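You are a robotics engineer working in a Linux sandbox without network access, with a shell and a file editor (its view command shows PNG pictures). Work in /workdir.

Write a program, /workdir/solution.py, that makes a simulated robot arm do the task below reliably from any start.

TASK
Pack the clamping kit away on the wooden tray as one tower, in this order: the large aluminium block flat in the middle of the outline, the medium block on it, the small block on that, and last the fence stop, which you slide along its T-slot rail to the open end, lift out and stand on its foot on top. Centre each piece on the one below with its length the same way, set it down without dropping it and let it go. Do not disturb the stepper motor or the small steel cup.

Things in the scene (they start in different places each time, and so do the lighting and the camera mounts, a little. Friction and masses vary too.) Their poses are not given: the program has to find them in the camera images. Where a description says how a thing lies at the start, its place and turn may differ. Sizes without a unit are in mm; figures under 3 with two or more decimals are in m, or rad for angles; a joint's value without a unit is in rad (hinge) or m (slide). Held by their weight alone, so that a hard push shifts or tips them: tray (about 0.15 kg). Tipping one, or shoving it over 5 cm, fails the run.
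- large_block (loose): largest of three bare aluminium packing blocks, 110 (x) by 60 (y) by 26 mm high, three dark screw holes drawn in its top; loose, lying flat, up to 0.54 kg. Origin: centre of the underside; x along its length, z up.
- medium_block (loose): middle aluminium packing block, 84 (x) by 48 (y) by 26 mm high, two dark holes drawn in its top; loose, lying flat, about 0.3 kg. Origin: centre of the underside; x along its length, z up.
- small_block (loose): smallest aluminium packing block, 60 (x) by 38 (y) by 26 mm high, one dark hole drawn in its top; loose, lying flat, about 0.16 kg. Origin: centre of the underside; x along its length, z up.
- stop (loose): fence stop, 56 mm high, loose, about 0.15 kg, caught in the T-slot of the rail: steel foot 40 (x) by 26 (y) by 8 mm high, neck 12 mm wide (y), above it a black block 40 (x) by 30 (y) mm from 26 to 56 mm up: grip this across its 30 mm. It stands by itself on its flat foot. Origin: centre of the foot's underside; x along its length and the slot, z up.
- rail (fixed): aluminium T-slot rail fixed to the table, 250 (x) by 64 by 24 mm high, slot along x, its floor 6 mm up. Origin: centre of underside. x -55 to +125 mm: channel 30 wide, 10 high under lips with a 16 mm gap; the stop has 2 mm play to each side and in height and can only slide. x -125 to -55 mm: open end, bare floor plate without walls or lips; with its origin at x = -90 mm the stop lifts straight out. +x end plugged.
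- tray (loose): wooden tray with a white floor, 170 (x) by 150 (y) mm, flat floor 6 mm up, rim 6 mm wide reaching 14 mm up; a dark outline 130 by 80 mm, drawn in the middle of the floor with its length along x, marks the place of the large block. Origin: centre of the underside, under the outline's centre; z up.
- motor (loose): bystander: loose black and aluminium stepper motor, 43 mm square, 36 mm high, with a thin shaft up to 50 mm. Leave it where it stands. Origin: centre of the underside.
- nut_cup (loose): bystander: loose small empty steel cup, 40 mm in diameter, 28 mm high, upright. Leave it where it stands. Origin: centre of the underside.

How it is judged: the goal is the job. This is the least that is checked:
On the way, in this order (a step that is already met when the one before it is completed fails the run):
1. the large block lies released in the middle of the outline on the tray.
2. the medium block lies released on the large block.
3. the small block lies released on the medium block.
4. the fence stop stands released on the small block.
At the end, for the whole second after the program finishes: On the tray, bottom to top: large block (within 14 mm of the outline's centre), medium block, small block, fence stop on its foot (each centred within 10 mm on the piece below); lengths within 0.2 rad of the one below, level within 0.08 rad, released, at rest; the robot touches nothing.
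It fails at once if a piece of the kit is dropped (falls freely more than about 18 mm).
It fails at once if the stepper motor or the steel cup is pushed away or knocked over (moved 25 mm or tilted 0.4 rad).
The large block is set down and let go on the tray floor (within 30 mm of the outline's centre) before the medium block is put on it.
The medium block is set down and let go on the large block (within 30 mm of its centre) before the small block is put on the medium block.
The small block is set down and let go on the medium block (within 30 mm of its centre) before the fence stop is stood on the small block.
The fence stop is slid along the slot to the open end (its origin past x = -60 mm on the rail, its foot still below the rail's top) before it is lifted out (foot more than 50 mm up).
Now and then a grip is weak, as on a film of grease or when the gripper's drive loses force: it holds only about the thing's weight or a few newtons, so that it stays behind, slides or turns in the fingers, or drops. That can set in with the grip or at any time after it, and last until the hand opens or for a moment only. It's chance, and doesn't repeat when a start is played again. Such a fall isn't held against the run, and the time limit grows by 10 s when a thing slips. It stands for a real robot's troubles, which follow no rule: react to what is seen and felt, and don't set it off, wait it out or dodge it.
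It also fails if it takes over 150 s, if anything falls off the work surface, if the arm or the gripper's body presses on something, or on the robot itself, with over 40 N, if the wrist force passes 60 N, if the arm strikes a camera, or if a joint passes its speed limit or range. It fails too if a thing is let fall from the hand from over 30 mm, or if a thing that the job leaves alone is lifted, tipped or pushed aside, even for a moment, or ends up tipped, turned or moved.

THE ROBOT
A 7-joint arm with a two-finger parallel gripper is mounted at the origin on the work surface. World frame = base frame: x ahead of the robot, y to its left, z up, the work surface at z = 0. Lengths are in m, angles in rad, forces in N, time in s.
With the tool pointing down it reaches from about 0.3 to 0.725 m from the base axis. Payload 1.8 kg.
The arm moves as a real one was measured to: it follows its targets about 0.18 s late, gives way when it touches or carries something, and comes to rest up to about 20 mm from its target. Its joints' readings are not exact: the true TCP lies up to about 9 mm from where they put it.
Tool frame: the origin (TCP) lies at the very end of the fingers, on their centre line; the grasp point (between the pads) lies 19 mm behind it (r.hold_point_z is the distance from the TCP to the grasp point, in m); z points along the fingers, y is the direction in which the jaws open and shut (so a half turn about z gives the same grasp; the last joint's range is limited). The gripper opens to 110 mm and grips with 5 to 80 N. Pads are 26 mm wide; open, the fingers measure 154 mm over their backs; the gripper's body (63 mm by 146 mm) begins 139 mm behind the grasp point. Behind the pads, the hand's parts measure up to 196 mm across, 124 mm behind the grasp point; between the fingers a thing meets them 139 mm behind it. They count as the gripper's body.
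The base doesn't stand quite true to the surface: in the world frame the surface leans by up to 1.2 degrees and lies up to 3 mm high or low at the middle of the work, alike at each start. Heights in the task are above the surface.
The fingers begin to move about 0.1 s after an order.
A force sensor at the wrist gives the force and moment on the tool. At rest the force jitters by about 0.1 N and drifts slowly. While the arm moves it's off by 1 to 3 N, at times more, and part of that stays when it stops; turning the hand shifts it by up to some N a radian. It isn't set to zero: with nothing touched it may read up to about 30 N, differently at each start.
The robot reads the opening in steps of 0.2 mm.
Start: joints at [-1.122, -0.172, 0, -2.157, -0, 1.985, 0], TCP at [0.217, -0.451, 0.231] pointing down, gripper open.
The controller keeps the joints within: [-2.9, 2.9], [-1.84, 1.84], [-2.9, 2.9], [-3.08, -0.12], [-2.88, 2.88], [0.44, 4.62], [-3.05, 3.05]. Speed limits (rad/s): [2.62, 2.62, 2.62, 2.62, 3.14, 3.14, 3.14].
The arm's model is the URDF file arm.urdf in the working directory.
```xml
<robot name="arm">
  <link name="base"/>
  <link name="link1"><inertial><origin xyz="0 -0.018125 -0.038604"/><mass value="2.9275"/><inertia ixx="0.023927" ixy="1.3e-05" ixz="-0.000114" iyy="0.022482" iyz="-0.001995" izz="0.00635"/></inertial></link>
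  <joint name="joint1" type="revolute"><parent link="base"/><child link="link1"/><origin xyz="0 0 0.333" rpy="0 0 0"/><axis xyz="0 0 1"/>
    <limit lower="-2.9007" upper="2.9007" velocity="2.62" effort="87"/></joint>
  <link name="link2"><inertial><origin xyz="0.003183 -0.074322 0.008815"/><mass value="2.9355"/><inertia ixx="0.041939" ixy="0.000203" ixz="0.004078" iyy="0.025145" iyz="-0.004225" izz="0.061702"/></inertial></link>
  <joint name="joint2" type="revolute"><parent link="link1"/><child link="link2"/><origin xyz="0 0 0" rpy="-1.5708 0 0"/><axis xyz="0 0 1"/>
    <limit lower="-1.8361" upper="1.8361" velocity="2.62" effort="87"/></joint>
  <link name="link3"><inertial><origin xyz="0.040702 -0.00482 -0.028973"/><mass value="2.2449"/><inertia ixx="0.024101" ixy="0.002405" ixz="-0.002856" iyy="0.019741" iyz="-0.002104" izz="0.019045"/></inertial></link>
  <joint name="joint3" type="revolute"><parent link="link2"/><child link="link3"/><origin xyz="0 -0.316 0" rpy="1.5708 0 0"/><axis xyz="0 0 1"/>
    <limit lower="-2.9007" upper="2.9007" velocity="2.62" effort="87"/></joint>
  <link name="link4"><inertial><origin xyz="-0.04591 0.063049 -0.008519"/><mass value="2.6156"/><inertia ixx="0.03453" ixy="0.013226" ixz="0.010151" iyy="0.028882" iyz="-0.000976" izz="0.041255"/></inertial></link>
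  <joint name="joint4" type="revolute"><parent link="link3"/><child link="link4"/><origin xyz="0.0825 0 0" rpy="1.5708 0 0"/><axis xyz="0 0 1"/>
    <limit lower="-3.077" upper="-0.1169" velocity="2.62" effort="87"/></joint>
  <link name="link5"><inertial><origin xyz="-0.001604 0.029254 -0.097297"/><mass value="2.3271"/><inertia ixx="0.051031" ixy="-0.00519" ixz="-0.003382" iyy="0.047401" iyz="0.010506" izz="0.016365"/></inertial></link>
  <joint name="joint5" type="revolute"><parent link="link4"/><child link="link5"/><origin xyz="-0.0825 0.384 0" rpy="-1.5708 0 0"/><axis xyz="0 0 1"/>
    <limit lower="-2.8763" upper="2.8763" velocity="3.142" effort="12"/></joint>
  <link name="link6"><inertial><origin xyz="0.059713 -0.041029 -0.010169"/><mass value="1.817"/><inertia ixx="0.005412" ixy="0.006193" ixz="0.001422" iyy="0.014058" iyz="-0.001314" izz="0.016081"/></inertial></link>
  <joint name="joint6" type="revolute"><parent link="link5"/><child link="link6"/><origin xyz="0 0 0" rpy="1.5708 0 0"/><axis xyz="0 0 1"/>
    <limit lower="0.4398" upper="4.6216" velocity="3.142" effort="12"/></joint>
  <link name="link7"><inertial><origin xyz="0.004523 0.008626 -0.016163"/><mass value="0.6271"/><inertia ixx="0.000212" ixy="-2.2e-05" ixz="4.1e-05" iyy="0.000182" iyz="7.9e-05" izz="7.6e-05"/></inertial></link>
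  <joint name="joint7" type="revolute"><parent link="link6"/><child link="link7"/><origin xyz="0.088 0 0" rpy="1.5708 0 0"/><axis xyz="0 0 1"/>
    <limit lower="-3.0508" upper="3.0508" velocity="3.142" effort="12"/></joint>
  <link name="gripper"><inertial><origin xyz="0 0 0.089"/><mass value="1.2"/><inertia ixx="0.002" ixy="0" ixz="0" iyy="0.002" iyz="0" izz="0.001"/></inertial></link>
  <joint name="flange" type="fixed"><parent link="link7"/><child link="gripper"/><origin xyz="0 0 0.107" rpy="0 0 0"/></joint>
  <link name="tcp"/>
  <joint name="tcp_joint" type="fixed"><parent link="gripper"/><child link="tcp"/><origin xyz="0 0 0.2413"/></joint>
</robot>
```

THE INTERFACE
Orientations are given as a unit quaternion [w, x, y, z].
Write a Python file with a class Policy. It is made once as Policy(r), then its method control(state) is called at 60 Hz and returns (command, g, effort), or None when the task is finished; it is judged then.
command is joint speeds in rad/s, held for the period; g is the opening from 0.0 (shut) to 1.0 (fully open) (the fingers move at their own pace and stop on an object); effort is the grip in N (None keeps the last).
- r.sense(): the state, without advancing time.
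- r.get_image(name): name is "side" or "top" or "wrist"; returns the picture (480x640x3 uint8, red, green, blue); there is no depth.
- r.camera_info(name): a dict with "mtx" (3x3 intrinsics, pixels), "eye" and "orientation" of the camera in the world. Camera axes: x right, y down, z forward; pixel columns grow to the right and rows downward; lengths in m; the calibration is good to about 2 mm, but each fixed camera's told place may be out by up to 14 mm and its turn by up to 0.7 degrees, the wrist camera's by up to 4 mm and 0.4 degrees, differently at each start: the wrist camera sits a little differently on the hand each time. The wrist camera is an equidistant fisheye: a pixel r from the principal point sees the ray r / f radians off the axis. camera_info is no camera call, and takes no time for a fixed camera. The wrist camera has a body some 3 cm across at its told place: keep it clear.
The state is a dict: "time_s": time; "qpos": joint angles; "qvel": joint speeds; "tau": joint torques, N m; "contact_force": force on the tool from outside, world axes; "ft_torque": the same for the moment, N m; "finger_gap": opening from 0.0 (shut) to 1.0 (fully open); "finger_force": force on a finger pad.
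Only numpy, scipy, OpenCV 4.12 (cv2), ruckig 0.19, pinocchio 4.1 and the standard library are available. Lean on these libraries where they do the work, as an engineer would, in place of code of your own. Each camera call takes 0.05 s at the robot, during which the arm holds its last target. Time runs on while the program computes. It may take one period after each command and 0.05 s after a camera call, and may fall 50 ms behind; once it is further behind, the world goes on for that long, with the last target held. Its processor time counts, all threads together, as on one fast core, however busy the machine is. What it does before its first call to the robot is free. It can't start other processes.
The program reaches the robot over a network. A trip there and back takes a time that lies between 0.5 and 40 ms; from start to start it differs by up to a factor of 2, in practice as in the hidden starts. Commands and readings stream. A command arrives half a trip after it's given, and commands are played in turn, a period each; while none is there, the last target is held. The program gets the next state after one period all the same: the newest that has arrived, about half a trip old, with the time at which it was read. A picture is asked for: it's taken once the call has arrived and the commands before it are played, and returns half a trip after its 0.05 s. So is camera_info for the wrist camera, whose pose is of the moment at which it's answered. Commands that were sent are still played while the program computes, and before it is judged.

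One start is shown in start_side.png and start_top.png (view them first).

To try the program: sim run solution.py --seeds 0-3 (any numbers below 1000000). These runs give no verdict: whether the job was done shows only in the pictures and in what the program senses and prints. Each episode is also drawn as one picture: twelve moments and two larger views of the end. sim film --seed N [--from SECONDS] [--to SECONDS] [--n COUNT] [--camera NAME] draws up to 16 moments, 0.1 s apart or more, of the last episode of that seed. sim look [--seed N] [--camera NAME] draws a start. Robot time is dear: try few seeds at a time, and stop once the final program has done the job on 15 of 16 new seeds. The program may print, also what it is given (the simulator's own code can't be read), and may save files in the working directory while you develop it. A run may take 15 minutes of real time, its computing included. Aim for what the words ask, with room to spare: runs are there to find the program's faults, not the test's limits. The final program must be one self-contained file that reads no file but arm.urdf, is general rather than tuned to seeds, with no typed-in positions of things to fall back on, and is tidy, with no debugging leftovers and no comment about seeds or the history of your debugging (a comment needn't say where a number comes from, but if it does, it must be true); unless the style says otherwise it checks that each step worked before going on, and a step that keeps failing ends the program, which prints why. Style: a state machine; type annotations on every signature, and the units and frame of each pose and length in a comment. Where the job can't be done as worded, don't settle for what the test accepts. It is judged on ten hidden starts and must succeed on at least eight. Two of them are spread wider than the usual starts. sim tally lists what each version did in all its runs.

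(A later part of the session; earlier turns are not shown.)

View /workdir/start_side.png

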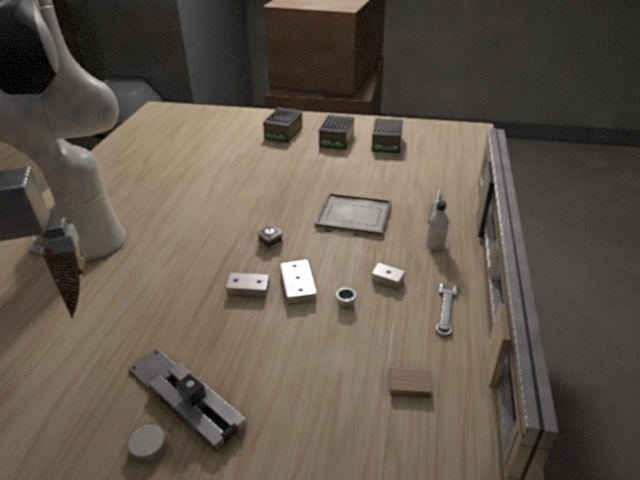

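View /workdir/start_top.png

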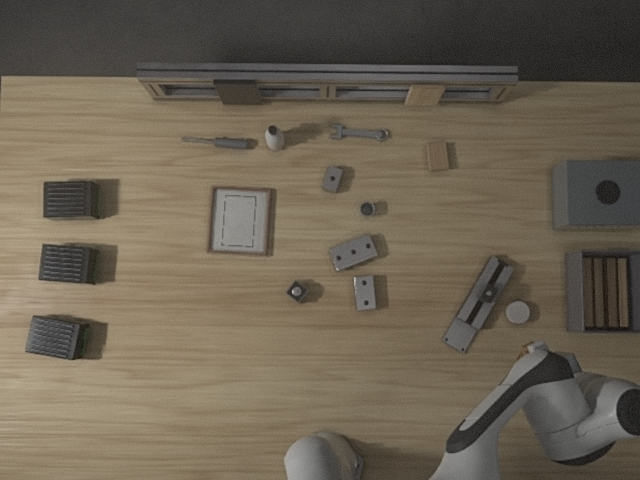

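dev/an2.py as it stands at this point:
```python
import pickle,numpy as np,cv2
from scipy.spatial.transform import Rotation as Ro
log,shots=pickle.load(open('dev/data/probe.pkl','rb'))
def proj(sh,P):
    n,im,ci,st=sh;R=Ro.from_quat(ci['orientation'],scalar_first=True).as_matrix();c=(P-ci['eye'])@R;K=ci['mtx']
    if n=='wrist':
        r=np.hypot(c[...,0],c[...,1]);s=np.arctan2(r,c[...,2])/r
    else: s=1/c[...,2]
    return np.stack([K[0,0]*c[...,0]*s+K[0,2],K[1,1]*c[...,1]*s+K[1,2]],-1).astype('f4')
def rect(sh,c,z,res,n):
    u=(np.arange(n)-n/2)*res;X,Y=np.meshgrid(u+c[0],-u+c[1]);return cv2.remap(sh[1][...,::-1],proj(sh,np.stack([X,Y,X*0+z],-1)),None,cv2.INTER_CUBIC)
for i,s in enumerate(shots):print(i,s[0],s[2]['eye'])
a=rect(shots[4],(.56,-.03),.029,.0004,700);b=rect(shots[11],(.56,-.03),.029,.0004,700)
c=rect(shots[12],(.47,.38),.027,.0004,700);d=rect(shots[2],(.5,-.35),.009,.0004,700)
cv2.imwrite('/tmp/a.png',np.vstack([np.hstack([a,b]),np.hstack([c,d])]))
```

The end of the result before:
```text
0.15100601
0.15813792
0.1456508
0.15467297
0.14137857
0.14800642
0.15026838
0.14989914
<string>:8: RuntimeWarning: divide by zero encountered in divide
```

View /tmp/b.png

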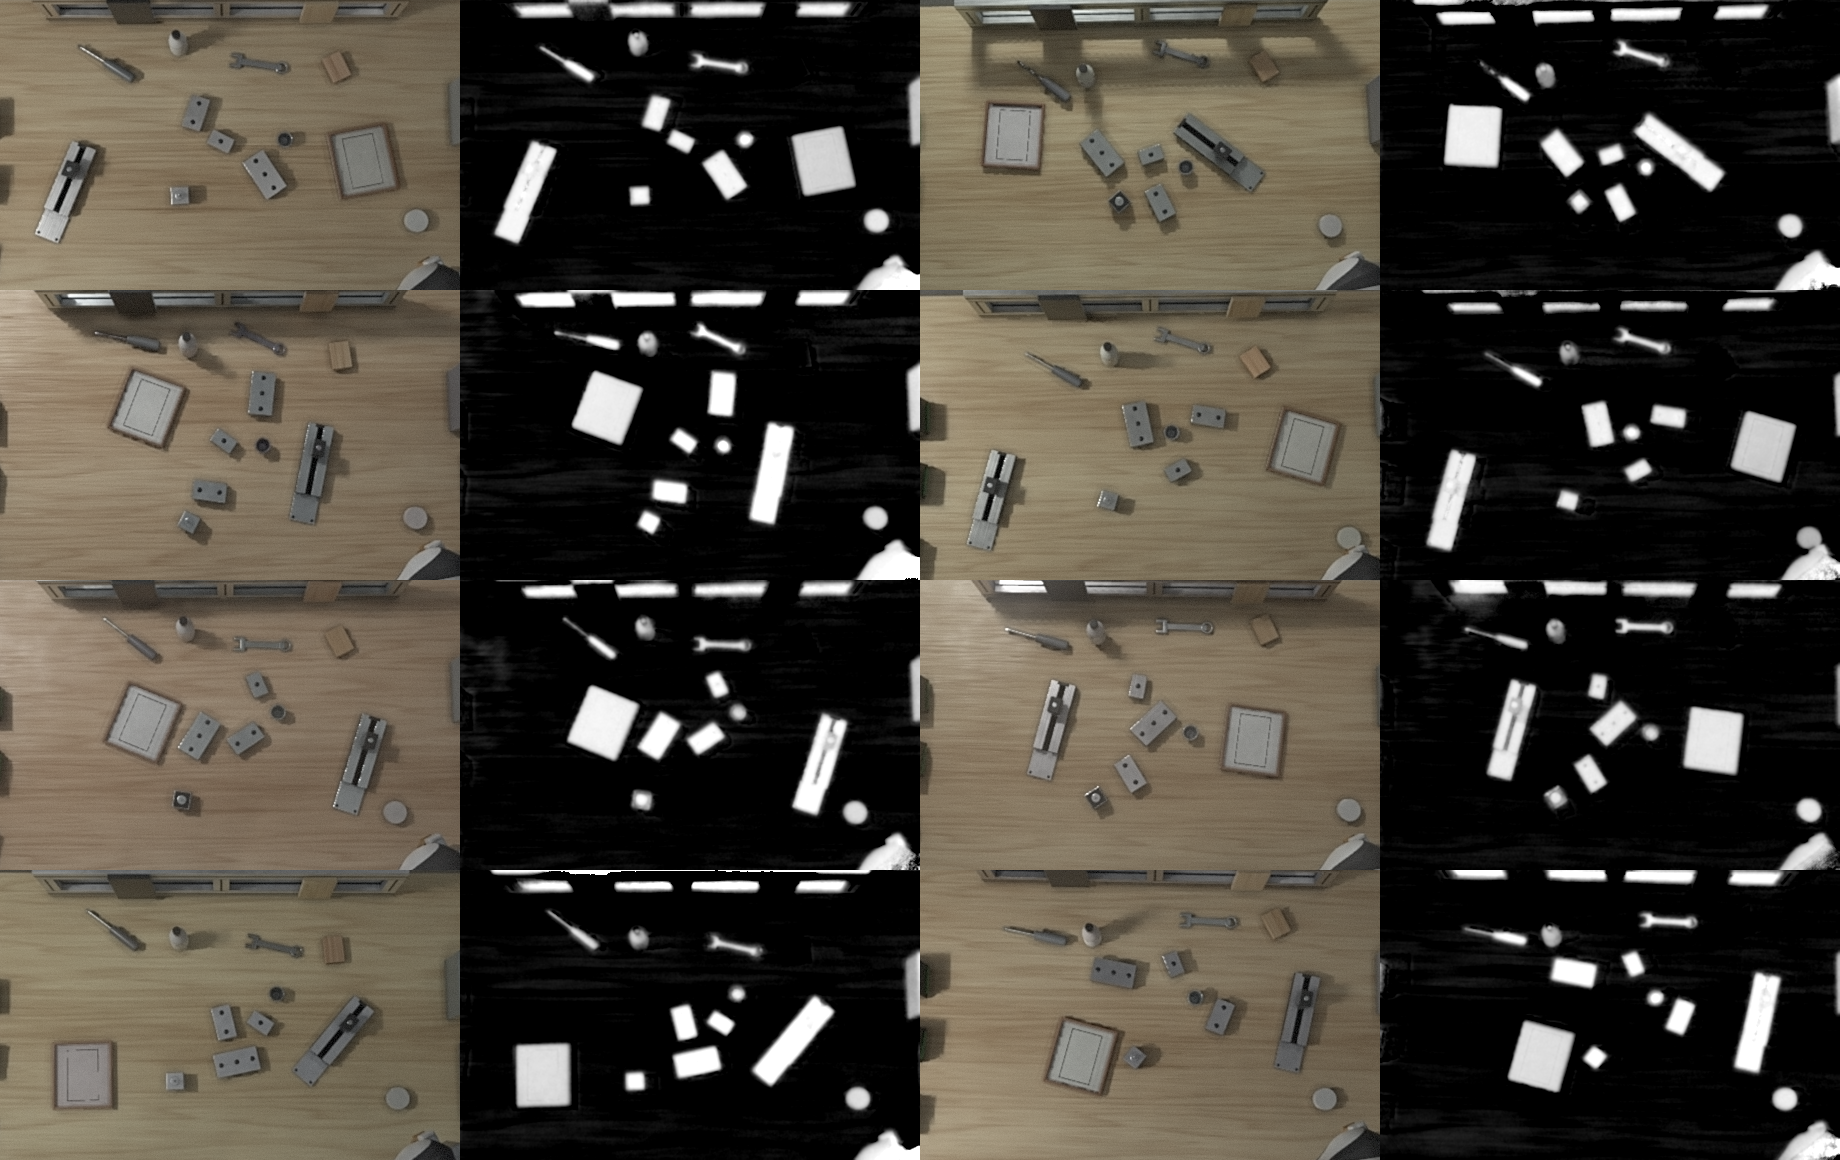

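```bash
cd /workdir; cat > dev/p1.py <<'E'
"""Pack the clamping kit into one tower on the tray.

The top camera gives a rough map of the bench; the wrist camera measures each piece, on the bench and
in the hand, and the place it goes to; the wrist force sensor ends every move into contact.

Units are m, rad, N and s throughout; px marks pixels. "World" is the robot's base frame. A Pose is a
4x4 transform, and a thing's own frame is the task's: origin under its centre, x along its length.
"""
from __future__ import annotations

from collections import deque
from dataclasses import dataclass, field
from enum import Enum, auto
from typing import Any, Callable, Generator, Sequence

import cv2
import numpy as np
import pinocchio as pin
import ruckig
from scipy.spatial import cKDTree
from scipy.spatial.transform import Rotation

cv2.setNumThreads(1)

Array = np.ndarray
Pose = np.ndarray  # 4x4 homogeneous transform, m


# ---------------------------------------------------------------------------------------- geometry

def make_pose(xyz: Sequence[float], yaw: float = 0.0, pitch: float = 0.0) -> Pose:
    """Pose at xyz (m), turned by yaw about z and then by pitch about its own y (rad)."""
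    return pin.SE3(pin.rpy.rpyToMatrix(0.0, pitch, yaw), np.array(xyz, float)).homogeneous


def transform(pose: Pose, points: Array) -> Array:
    """Points (..., 3; m) from the pose's own frame into its parent frame."""
    return points @ pose[:3, :3].T + pose[:3, 3]


def yaw_of(pose: Pose) -> float:
    """Heading of the pose's x axis in its parent frame, rad."""
    return float(np.arctan2(pose[1, 0], pose[0, 0]))


def tilt_of(pose: Pose) -> float:
    """Angle between the pose's z axis and its parent's, rad."""
    return float(np.arccos(np.clip(pose[2, 2], -1.0, 1.0)))


def wrap_half(angle: float) -> float:
    """The angle modulo a half turn, within +-pi/2 rad."""
    return (angle + np.pi / 2) % np.pi - np.pi / 2


def box_distance(points: Array, length: float, width: float) -> Array:
    """Signed distance (m) from points (..., 2+; m) to a length x width (m) box about their origin."""
    d = np.abs(points[..., :2]) - (length / 2, width / 2)
    return np.linalg.norm(np.maximum(d, 0), axis=-1) + np.minimum(d.max(axis=-1), 0)


def box_corners(length: float, width: float, low: float, high: float) -> Array:
    """Corners (8, 3; m) of a box about the z axis, from height low to high (m)."""
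    return np.array([(x * length / 2, y * width / 2, z) for x in (-1, 1) for y in (-1, 1) for z in (low, high)])


# ------------------------------------------------------------------------------------ object models

# How brightness runs across a model edge, going along its normal.
ANY_STEP, DARK_TO_LIGHT, DARK_LINE = 0, 1, 2


def line_edges(a: Sequence[float], b: Sequence[float], z: float, kind: int) -> Array:
    """Edge samples (x, y, z, normal x, normal y, kind) from a to b (m), normals to the right."""
    a, b = np.array(a), np.array(b)
    length = np.linalg.norm(b - a)
    along = np.linspace(0.003, length - 0.003, max(2, int(length / 0.003)))
    ux, uy = (b - a) / length
    return np.array([(a[0] + s * ux, a[1] + s * uy, z, uy, -ux, kind) for s in along])


def rect_edges(length: float, width: float, z: float, kind: int) -> Array:
    """Edge samples of a centred length x width rectangle at height z (m), normals outward."""
    c = np.array([(1, -1), (1, 1), (-1, 1), (-1, -1)]) * (length / 2, width / 2)
    return np.vstack([line_edges(c[i - 1], c[i], z, kind) for i in range(4)])


def circle_edges(x: float, y: float, z: float, radius: float, kind: int) -> Array:
    """Edge samples of a level circle about (x, y, z) (m), normals outward."""
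    turns = np.linspace(0, 2 * np.pi, int(radius / 0.0003), endpoint=False)
    return np.array([(x + radius * np.cos(t), y + radius * np.sin(t), z, np.cos(t), np.sin(t), kind) for t in turns])


@dataclass(frozen=True, eq=False)
class Model:
    """What a thing looks like from above. Lengths in m, in the thing's own frame."""
    name: str
    length: float
    width: float
    top: float                       # height of the face that is searched for
    edges: Array                     # samples as made by line_edges
    marks: Callable[[Array], Array]  # signed distance from points (..., 2) to the dark marks
    rim: float = 0.0                 # width of a wooden border around the grey face
    symmetry: float = np.pi          # turn (rad) after which it looks the same


HOLE_RADIUS = 0.0063  # m


def block_model(name: str, length: float, width: float, holes: Sequence[float]) -> Model:
    """A packing block of length x width (m) with holes at the given x (m, own frame)."""
    top = 0.026
    edges = [rect_edges(length, width, top, ANY_STEP)]
    edges += [circle_edges(x, 0, top, HOLE_RADIUS, DARK_TO_LIGHT) for x in holes]
    return Model(name, length, width, top, np.vstack(edges),
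                 lambda p: np.min([np.hypot(p[..., 0] - x, p[..., 1]) for x in holes], axis=0) - HOLE_RADIUS)


def rail_model() -> Model:
    """The rail: lips 24 mm up from x = -55 mm on, a bare plate 6 mm up before that."""
    lips, plate, y, slot = 0.024, 0.006, 0.032, 0.008  # m
    edges = [line_edges((-0.055, -y), (0.125, -y), lips, ANY_STEP),
             line_edges((0.125, y), (-0.055, y), lips, ANY_STEP),
             line_edges((0.125, -y), (0.125, y), lips, ANY_STEP),
             line_edges((-0.055, -slot), (0.115, -slot), lips, DARK_TO_LIGHT),
             line_edges((0.115, slot), (-0.055, slot), lips, DARK_TO_LIGHT),
             line_edges((-0.125, -y), (-0.060, -y), plate, ANY_STEP),
             line_edges((-0.060, y), (-0.125, y), plate, ANY_STEP),
             line_edges((-0.125, y), (-0.125, -y), plate, ANY_STEP)]
    return Model("rail", 0.250, 0.064, lips, np.vstack(edges),
                 lambda p: box_distance(p - (0.035, 0), 0.180, 2 * slot), symmetry=2 * np.pi)


LARGE = block_model("large block", 0.110, 0.060, (-0.040, 0.0, 0.040))
MEDIUM = block_model("medium block", 0.084, 0.048, (-0.026, 0.026))
SMALL = block_model("small block", 0.060, 0.038, (0.0,))
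STOP = Model("fence stop", 0.040, 0.030, 0.056,
             np.vstack([rect_edges(0.040, 0.030, 0.056, ANY_STEP), circle_edges(0, 0, 0.057, 0.007, ANY_STEP)]),
             lambda p: np.maximum(box_distance(p, 0.040, 0.030), 0.007 - np.hypot(p[..., 0], p[..., 1])))
TRAY = Model("tray", 0.158, 0.138, 0.006, rect_edges(0.130, 0.080, 0.006, DARK_LINE),
             lambda p: np.abs(box_distance(p, 0.130, 0.080)) - 0.0015, rim=0.006)
RAIL = rail_model()
TOWER = (TRAY, LARGE, MEDIUM, SMALL, STOP)  # bottom to top


# ------------------------------------------------------------------------------------------ vision

class View:
    """One picture with its camera's pose (world frame), as brightness and as not-wood-ness."""

    def __init__(self, image: Array, matrix: Array, pose: Pose, fisheye: bool) -> None:
        self.matrix, self.pose, self.fisheye = matrix, pose, fisheye
        rgb = cv2.GaussianBlur(image.astype(np.float32), (0, 0), 0.7)
        self.light = rgb.mean(axis=2) + 8
        yellow = (rgb[..., 0] + rgb[..., 1] - 2 * rgb[..., 2]) / (3 * self.light)
        self.grey = np.clip(1 - yellow / np.percentile(yellow[100:400:4, 100:540:4], 65), 0, 1).astype(np.float32)
        self.clear = np.ones(self.light.shape, np.uint8)  # 0 where something hides the scene
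        self.clear[[0, 1, -2, -1]] = self.clear[:, [0, 1, -2, -1]] = 0

    def project(self, points: Array) -> Array:
        """Pixels (..., 2) of points (..., 3; m, world)."""
        c = (points - self.pose[:3, 3]) @ self.pose[:3, :3]
        if self.fisheye:
            r = np.hypot(c[..., 0], c[..., 1]) + 1e-12
            scale = np.arctan2(r, c[..., 2]) / r
        else:
            scale = 1 / c[..., 2]
        return c[..., :2] * scale[..., None] * np.diag(self.matrix)[:2] + self.matrix[:2, 2]

    def hide(self, corners: Array) -> None:
        """Ignore the pixels covered by the convex body with these corners (n, 3; m, world)."""
        cv2.fillConvexPoly(self.clear, cv2.convexHull(self.project(corners).round().astype(np.int32)), 0)

    def sample(self, pixels: Array) -> tuple[Array, Array, Array]:
        """Brightness, not-wood-ness and visibility at pixels (rows, columns, 2)."""
        pixels = pixels.astype(np.float32)
        light, grey = (cv2.remap(channel, pixels, None, cv2.INTER_CUBIC, borderMode=cv2.BORDER_REPLICATE)
                       for channel in (self.light, self.grey))
        return light, grey, cv2.remap(self.clear, pixels, None, cv2.INTER_NEAREST) > 0


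class Plan:
    """A view redrawn on a level plane, for matching models against."""

    def __init__(self, view: View, centre: Sequence[float], half: Sequence[float], cell: float) -> None:
        """centre: middle of the plane (m, world); half: its half extents in x and y (m); cell: m per px."""
        self.cell, self.height = cell, centre[2]
        x, y = np.meshgrid(*(c + np.arange(-h, h, cell) for c, h in zip(centre, half)))
        self.points = np.dstack([x, y, np.full_like(x, self.height)])  # m, world
        light, grey, clear = view.sample(view.project(self.points))
        span = int(0.045 / cell) | 1
        dark = (1 - light / cv2.morphologyEx(light, cv2.MORPH_CLOSE, np.ones((span, span)))) * np.minimum(2 * grey, 1)
        gx, gy = (cv2.Sobel(np.log(np.maximum(light, 1)), cv2.CV_32F, *d, scale=1 / 8) for d in ((1, 0), (0, 1)))
        power = gx ** 2 + gy ** 2 + 0.05 ** 2
        # Channels: not-wood-ness, darkness, and the edge direction as a doubled angle.
        self.features = np.dstack([grey, dark, (gx ** 2 - gy ** 2) / power, 2 * gx * gy / power]) * clear[..., None]

    def kernel(self, model: Model, yaw: float) -> Array:
        """Weights on the features that score the model lying at yaw (rad, world)."""
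        n = int((np.hypot(model.length, model.width) / 2 + 0.008) / self.cell)
        turn = make_pose((0, 0, 0), yaw)[:2, :2]
        local = np.dstack(np.meshgrid(*[np.arange(-n, n + 1) * self.cell] * 2)) @ turn
        outline = box_distance(local, model.length, model.width)
        inside = np.clip(0.5 - outline / self.cell, 0, 1)
        around = np.clip(0.5 - (outline - 0.008) / self.cell, 0, 1) - inside
        marks = np.clip(0.5 - model.marks(local) / self.cell, 0, 1)
        plain = inside * (1 - marks)
        kernel = np.zeros((*inside.shape, 4), np.float32)
        kernel[..., 0] = inside / inside.sum() - around / around.sum()
        kernel[..., 1] = marks / marks.sum() - plain / plain.sum()
        col, row = (np.round(model.edges[:, :2] @ turn.T / self.cell).astype(int) + n).T
        doubled = 2 * (np.arctan2(model.edges[:, 4], model.edges[:, 3]) + yaw)
        np.add.at(kernel[..., 2:], (row, col), 0.7 * np.c_[np.cos(doubled), np.sin(doubled)] / len(doubled))
        return kernel

    def search(self, model: Model, yaws: Array, count: int = 1) -> list[tuple[float, Pose]]:
        """The best few distinct matches, as (score, pose in the world), over the yaws (rad, world)."""
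        scores = np.array([cv2.filter2D(self.features, -1, np.ones((1, 1))) [..., 0] * 0 + self.correlate(self.kernel(model, yaw)) for yaw in yaws]) if False else np.array([self.correlate(self.kernel(model, yaw)) for yaw in yaws])
        best, best_yaw = scores.max(axis=0), yaws[scores.argmax(axis=0)]
        matches = []
        for _ in range(count):
            row, col = np.unravel_index(best.argmax(), best.shape)
            matches.append((float(best[row, col]), make_pose(self.points[row, col] - (0, 0, model.top), best_yaw[row, col])))
            cv2.circle(best, (int(col), int(row)), int(0.012 / self.cell), -1.0, -1)
        return matches

    def correlate(self, kernel: Array) -> Array:
        """The kernel's score at every cell."""
        return sum(cv2.filter2D(self.features[..., i], -1, kernel[..., i], borderType=cv2.BORDER_CONSTANT)
                   for i in range(4))

    def erase(self, model: Model, pose: Pose) -> None:
        """Blank out a thing that has been identified at pose (world)."""
        local = transform(np.linalg.inv(pose), self.points)
        self.features[box_distance(local, model.length, model.width) < 0.005] = 0


def find_edges(view: View, model: Model, pose: Pose, reach: float) -> tuple[Array, Array, Array, Array]:
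    """Look up to reach (px) to either side of each edge sample of the model at pose (world).

    Returns where each edge was found (px), its normal in the picture, its contrast from 0 to 1, and
    whether it is in view.
    """
    points, kind = model.edges[:, :3], model.edges[:, 5:]
    tangents = np.c_[-model.edges[:, 4], model.edges[:, 3], np.zeros(len(points))]
    pixels = view.project(transform(pose, points))
    along = view.project(transform(pose, points + 1e-4 * tangents)) - pixels
    normals = np.c_[-along[:, 1], along[:, 0]] / np.linalg.norm(along, axis=1, keepdims=True)
    offsets = np.arange(-reach - 2, reach + 2.01, 0.25)  # px
    light, grey, clear = view.sample(pixels[:, None] + offsets[:, None] * normals[:, None])
    level = light.mean(axis=1, keepdims=True)
    step = (light[:, 12:-4] - light[:, 4:-12]) / level
    ridge = ((light[:, 16:] + light[:, :-16]) / 2 - light[:, 8:-8]) / level
    either = np.hypot(step, 0.25 * (grey[:, 12:-4] - grey[:, 4:-12]))
    response = np.where(kind == DARK_LINE, ridge, np.where(kind == DARK_TO_LIGHT, step, either))
    offsets = offsets[8:-8]
    peak = (response >= np.roll(response, 1, axis=1)) & (response >= np.roll(response, -1, axis=1))
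    peak[:, [0, -1]] = False
    response = np.maximum(response, 0) * peak
    best = (response * np.exp(-(offsets / reach) ** 2)).argmax(axis=1)
    contrast = np.clip((response[np.arange(len(best)), best] - 0.03) / 0.09, 0, 1)
    visible = clear[:, len(offsets) // 2 + 4:len(offsets) // 2 + 13].all(axis=1)
    return pixels + offsets[best, None] * normals, normals, contrast * visible, visible


def fit_pose(view: View, model: Model, guess: Pose, spread: Sequence[float]) -> tuple[float, Pose]:
    """Refine guess (world) on the picture's edges; returns (share of edges matched, pose in the world).

    spread is how far the guess may be out along (m) and about (rad) the axes of its top face.
    """
    face = make_pose((0, 0, model.top))

    def moved(x: Array) -> Pose:
        return guess @ face @ pin.SE3(pin.exp3(x[3:]), x[:3]).homogeneous @ np.linalg.inv(face)

    def pixels(x: Array) -> Array:
        return view.project(transform(moved(x), model.edges[:, :3]))

    x, prior = np.zeros(6), np.diag(1 / np.square(spread))
    for reach in (6.0, 4.0, 3.0, 2.0, 2.0):  # px
        found, normals, contrast, visible = find_edges(view, model, moved(x), reach)
        for _ in range(3):
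            here = pixels(x)
            miss = np.sum((found - here) * normals, axis=1)
            jacobian = np.array([np.sum((pixels(x + 1e-5 * e) - here) * normals, axis=1) / 1e-5 for e in np.eye(6)])
            weighted = jacobian * contrast / (1 + (miss / (0.3 * reach)) ** 2)
            x = x + np.linalg.solve(weighted @ jacobian.T + prior, weighted @ miss - prior @ x)
    return float(np.sum(contrast * (np.abs(miss) < 1.0)) / max(visible.sum(), 0.5 * len(visible))), moved(x)
E
python3 - <<'E'
import re
s=open('/workdir/dev/p1.py').read()
s=re.sub(r"scores = np.array\(\[cv2.filter2D.* if False else ","scores = ",s)
open('/workdir/dev/p1.py','w').write(s)
E
cat > dev/t1.py <<'E'
import sys,time,pickle;sys.path.insert(0,'dev')
from p1 import *
np.set_printoptions(precision=4,suppress=True,linewidth=180)
log,shots=pickle.load(open('dev/data/probe.pkl','rb'))
def cp(ci):
    T=np.eye(4);T[:3,:3]=Rotation.from_quat(ci['orientation'],scalar_first=True).as_matrix();T[:3,3]=ci['eye'];return T
ci=shots[0][2];o=[]
for s in range(30):
    im=cv2.imread(f'dev/tops/{s}.png');t=time.time()
    v=View(im[...,::-1],ci['mtx'],cp(ci),False);pl=Plan(v,(.5,0,.02),(.32,.66),.0025);r={}
    txt=''
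    for m in (TRAY,RAIL,LARGE,MEDIUM,SMALL):
        st=.006/(m.length/2);(sc,T),*rest=pl.search(m,np.arange(0,m.symmetry,st),1)
        q,T2=fit_pose(v,m,T,(.005,.005,.001,.001,.001,.1))
        pl.erase(m,T2);s2=pl.search(m,np.arange(0,m.symmetry,st),1)[0][0] if m in(MEDIUM,SMALL) else 0
        txt+=' | %.2f %.2f q%.2f'%(sc,s2,q);r[m]=T2
        for p in v.project(transform(T2,m.edges[:,:3])): im[int(round(p[1])),int(round(p[0]))]=(0,0,255)
    for p in v.project(pl.points[pl.features[...,0]>.35]): im[int(round(p[1])),int(round(p[0])),1]=255
    print(s,txt,'%.2f'%(time.time()-t));o.append(im[110:370,110:550])
    if s==0:r0=r
cv2.imwrite('/tmp/b.png',np.vstack([np.hstack(o[i:i+4]) for i in range(0,16,4)]))
for i,ms in ((4,(LARGE,SMALL,MEDIUM)),(10,(LARGE,MEDIUM,SMALL)),(11,(LARGE,MEDIUM,SMALL)),(12,(RAIL,)),(2,(TRAY,)),(3,(TRAY,))):
    _,im,ci,st=shots[i];v=View(im,ci['mtx'],cp(ci),True)
    for m in ms:
        t=time.time();g=r0[m];h=m.length/2+.05
        sc,T=Plan(v,(g[0,3],g[1,3],m.top),(h,h),.0015).search(m,yaw_of(g)+np.arange(-.15,.16,.05))[0]
        q,T=fit_pose(v,m,T,(.01,.01,.01,.015,.015,.1))
        print(i,m.name,'%.2f %.2f'%(sc,q),T[:3,3],pin.rpy.matrixToRpy(T[:3,:3]),g[:3,3],'%.3f %.2f'%(yaw_of(g),time.time()-t))
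E
python3 dev/t1.py
```

View /tmp/b.png

```text
0  | 1.03 0.00 q0.92 | 1.74 0.00 q0.92 | 1.67 0.00 q0.98 | 1.38 0.78 q0.91 | 1.56 0.94 q1.00 30.40
1  | 1.13 0.00 q0.60 | 1.54 0.00 q0.87 | 1.46 0.00 q0.89 | 1.54 0.78 q0.94 | 1.30 0.92 q0.77 31.28
2  | 1.26 0.00 q0.61 | 1.62 0.00 q0.89 | 1.42 0.00 q0.92 | 1.41 0.83 q0.87 | 1.28 0.91 q0.76 28.40
3  | 1.17 0.00 q0.90 | 1.64 0.00 q0.92 | 1.63 0.00 q1.00 | 1.43 0.75 q0.87 | 1.48 0.87 q0.94 31.87
4  | 1.16 0.00 q0.76 | 1.62 0.00 q0.87 | 1.53 0.00 q0.91 | 1.49 0.72 q0.87 | 1.56 0.90 q0.99 30.33
5  | 1.17 0.00 q0.98 | 1.56 0.00 q0.91 | 1.51 0.00 q0.96 | 1.38 0.81 q0.83 | 1.36 0.93 q0.89 37.92
6  | 1.09 0.00 q0.84 | 1.35 0.00 q0.89 | 1.42 0.00 q0.94 | 1.42 1.00 q0.98 | 1.41 0.88 q1.00 39.79
7  | 1.22 0.00 q0.96 | 1.65 0.00 q0.94 | 1.55 0.00 q0.99 | 1.58 0.72 q0.94 | 1.43 0.94 q0.94 35.21
8  | 1.00 0.00 q0.79 | 1.69 0.00 q0.92 | 1.65 0.00 q0.99 | 1.42 0.77 q0.96 | 1.59 0.85 q0.97 30.79
9  | 1.07 0.00 q0.74 | 1.58 0.00 q0.93 | 1.45 0.00 q0.91 | 1.36 0.81 q0.90 | 1.22 0.92 q0.95 32.85
10  | 1.18 0.00 q0.61 | 1.52 0.00 q0.91 | 1.36 0.00 q0.92 | 1.51 0.83 q0.96 | 1.44 0.88 q0.98 30.48
11  | 1.11 0.00 q0.80 | 1.65 0.00 q0.91 | 1.51 0.00 q0.87 | 1.41 0.73 q0.93 | 1.31 0.86 q0.92 33.66
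12  | 1.24 0.00 q0.96 | 1.67 0.00 q0.94 | 1.61 0.00 q0.99 | 1.35 0.87 q0.89 | 1.31 0.89 q0.93 31.90
13  | 1.15 0.00 q0.82 | 1.56 0.00 q0.95 | 1.34 0.00 q0.94 | 1.40 0.76 q0.91 | 1.34 0.78 q0.97 26.92
14  | 1.26 0.00 q0.95 | 1.63 0.00 q0.90 | 1.51 0.00 q0.92 | 1.39 0.79 q0.96 | 1.32 0.91 q0.91 31.83
15  | 1.12 0.00 q0.65 | 1.54 0.00 q0.91 | 1.39 0.00 q0.87 | 1.56 0.68 q0.95 | 1.37 0.75 q0.94 32.51
16  | 1.20 0.00 q0.60 | 1.62 0.00 q0.92 | 1.46 0.00 q0.91 | 1.58 0.79 q0.96 | 1.43 0.88 q0.98 34.03
17  | 1.05 0.00 q0.86 | 1.35 0.00 q0.93 | 1.45 0.00 q0.99 | 1.41 0.72 q0.94 | 1.42 0.77 q0.98 47.09
18  | 1.00 0.00 q0.45 | 1.51 0.00 q0.86 | 1.43 0.00 q0.91 | 1.41 0.79 q0.92 | 1.29 0.89 q0.94 37.13
19  | 1.02 0.00 q0.43 | 1.69 0.00 q0.90 | 1.62 0.00 q0.98 | 1.60 0.76 q0.97 | 1.63 0.88 q1.00 34.57
20  | 1.17 0.00 q0.97 | 1.31 0.00 q0.90 | 1.42 0.00 q0.90 | 1.40 0.81 q0.95 | 1.34 0.89 q0.93 29.81
21  | 1.17 0.00 q0.88 | 1.22 0.00 q0.85 | 1.56 0.00 q0.95 | 1.18 0.92 q0.82 | 1.16 0.81 q0.89 36.52
22  | 1.14 0.00 q1.00 | 1.65 0.00 q0.95 | 1.45 0.00 q0.92 | 1.36 0.84 q1.00 | 1.42 0.97 q0.96 37.99
23  | 1.17 0.00 q0.68 | 1.80 0.00 q0.89 | 1.60 0.00 q0.98 | 1.51 0.79 q0.95 | 1.60 0.87 q0.96 35.39
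24  | 1.14 0.00 q0.84 | 1.55 0.00 q0.91 | 1.40 0.00 q0.88 | 1.60 0.72 q0.98 | 1.56 0.96 q1.00 34.15
25  | 1.15 0.00 q0.71 | 1.53 0.00 q0.88 | 1.44 0.00 q0.92 | 1.48 0.78 q0.94 | 1.53 0.77 q1.00 30.60
26  | 1.21 0.00 q0.67 | 1.64 0.00 q0.90 | 1.38 0.00 q0.93 | 1.46 0.76 q0.92 | 1.27 0.79 q0.89 27.43
27  | 1.22 0.00 q0.79 | 1.63 0.00 q0.94 | 1.39 0.00 q0.93 | 1.58 0.71 q0.93 | 1.26 0.90 q0.86 35.94
28  | 1.04 0.00 q0.79 | 1.66 0.00 q0.90 | 1.42 0.00 q0.91 | 1.45 0.72 q0.97 | 1.46 0.90 q0.97 31.54
29  | 1.12 0.00 q0.85 | 1.59 0.00 q0.93 | 1.47 0.00 q0.96 | 1.36 0.78 q0.90 | 1.45 0.91 q0.96 27.97
4 large block 1.84 0.99 [ 0.5107 -0.1119  0.0025] [-0.001  -0.0088  0.5788] [ 0.5139 -0.1039 -0.006 ] 0.570 0.22
4 small block 1.83 1.00 [ 0.5951 -0.0011  0.0045] [0.0004 0.0003 1.1078] [ 0.5994  0.0051 -0.006 ] 1.109 0.11
4 medium block 0.87 0.80 [0.6689 0.0624 0.0047] [0.0032 0.0013 2.8314] [ 0.6735  0.0671 -0.006 ] 2.820 0.16
10 large block 1.31 0.73 [ 0.5126 -0.114   0.0044] [-0.0053 -0.0099  0.5851] [ 0.5139 -0.1039 -0.006 ] 0.570 0.19
10 medium block 1.54 0.80 [0.6693 0.06   0.0076] [-0.0035  0.0032  2.8347] [ 0.6735  0.0671 -0.006 ] 2.820 0.17
10 small block 1.83 1.00 [ 0.5974 -0.0045  0.0017] [-0.001  -0.0021  1.1054] [ 0.5994  0.0051 -0.006 ] 1.109 0.14
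11 large block 1.84 0.98 [ 0.5125 -0.1069  0.0044] [ 0.002  -0.0145  0.5786] [ 0.5139 -0.1039 -0.006 ] 0.570 0.19
11 medium block 1.48 0.89 [0.6687 0.0649 0.0101] [0.0064 0.0111 2.8371] [ 0.6735  0.0671 -0.006 ] 2.820 0.15
11 small block 1.73 1.00 [0.5969 0.004  0.0044] [-0.0033 -0.001   1.1142] [ 0.5994  0.0051 -0.006 ] 1.109 0.14
12 rail 1.70 0.88 [0.4728 0.3904 0.0063] [ 0.0043 -0.0082 -0.3839] [ 0.4777  0.3967 -0.0038] -0.392 0.44
2 tray 1.34 1.00 [ 0.5458 -0.3584 -0.0033] [-0.0108 -0.0143  0.1798] [ 0.5455 -0.3508  0.0135] 0.173 0.29
3 tray 1.34 1.00 [ 0.5425 -0.3637  0.0025] [ 0.0148 -0.0034  0.1818] [ 0.5455 -0.3508  0.0135] 0.173 0.29
```

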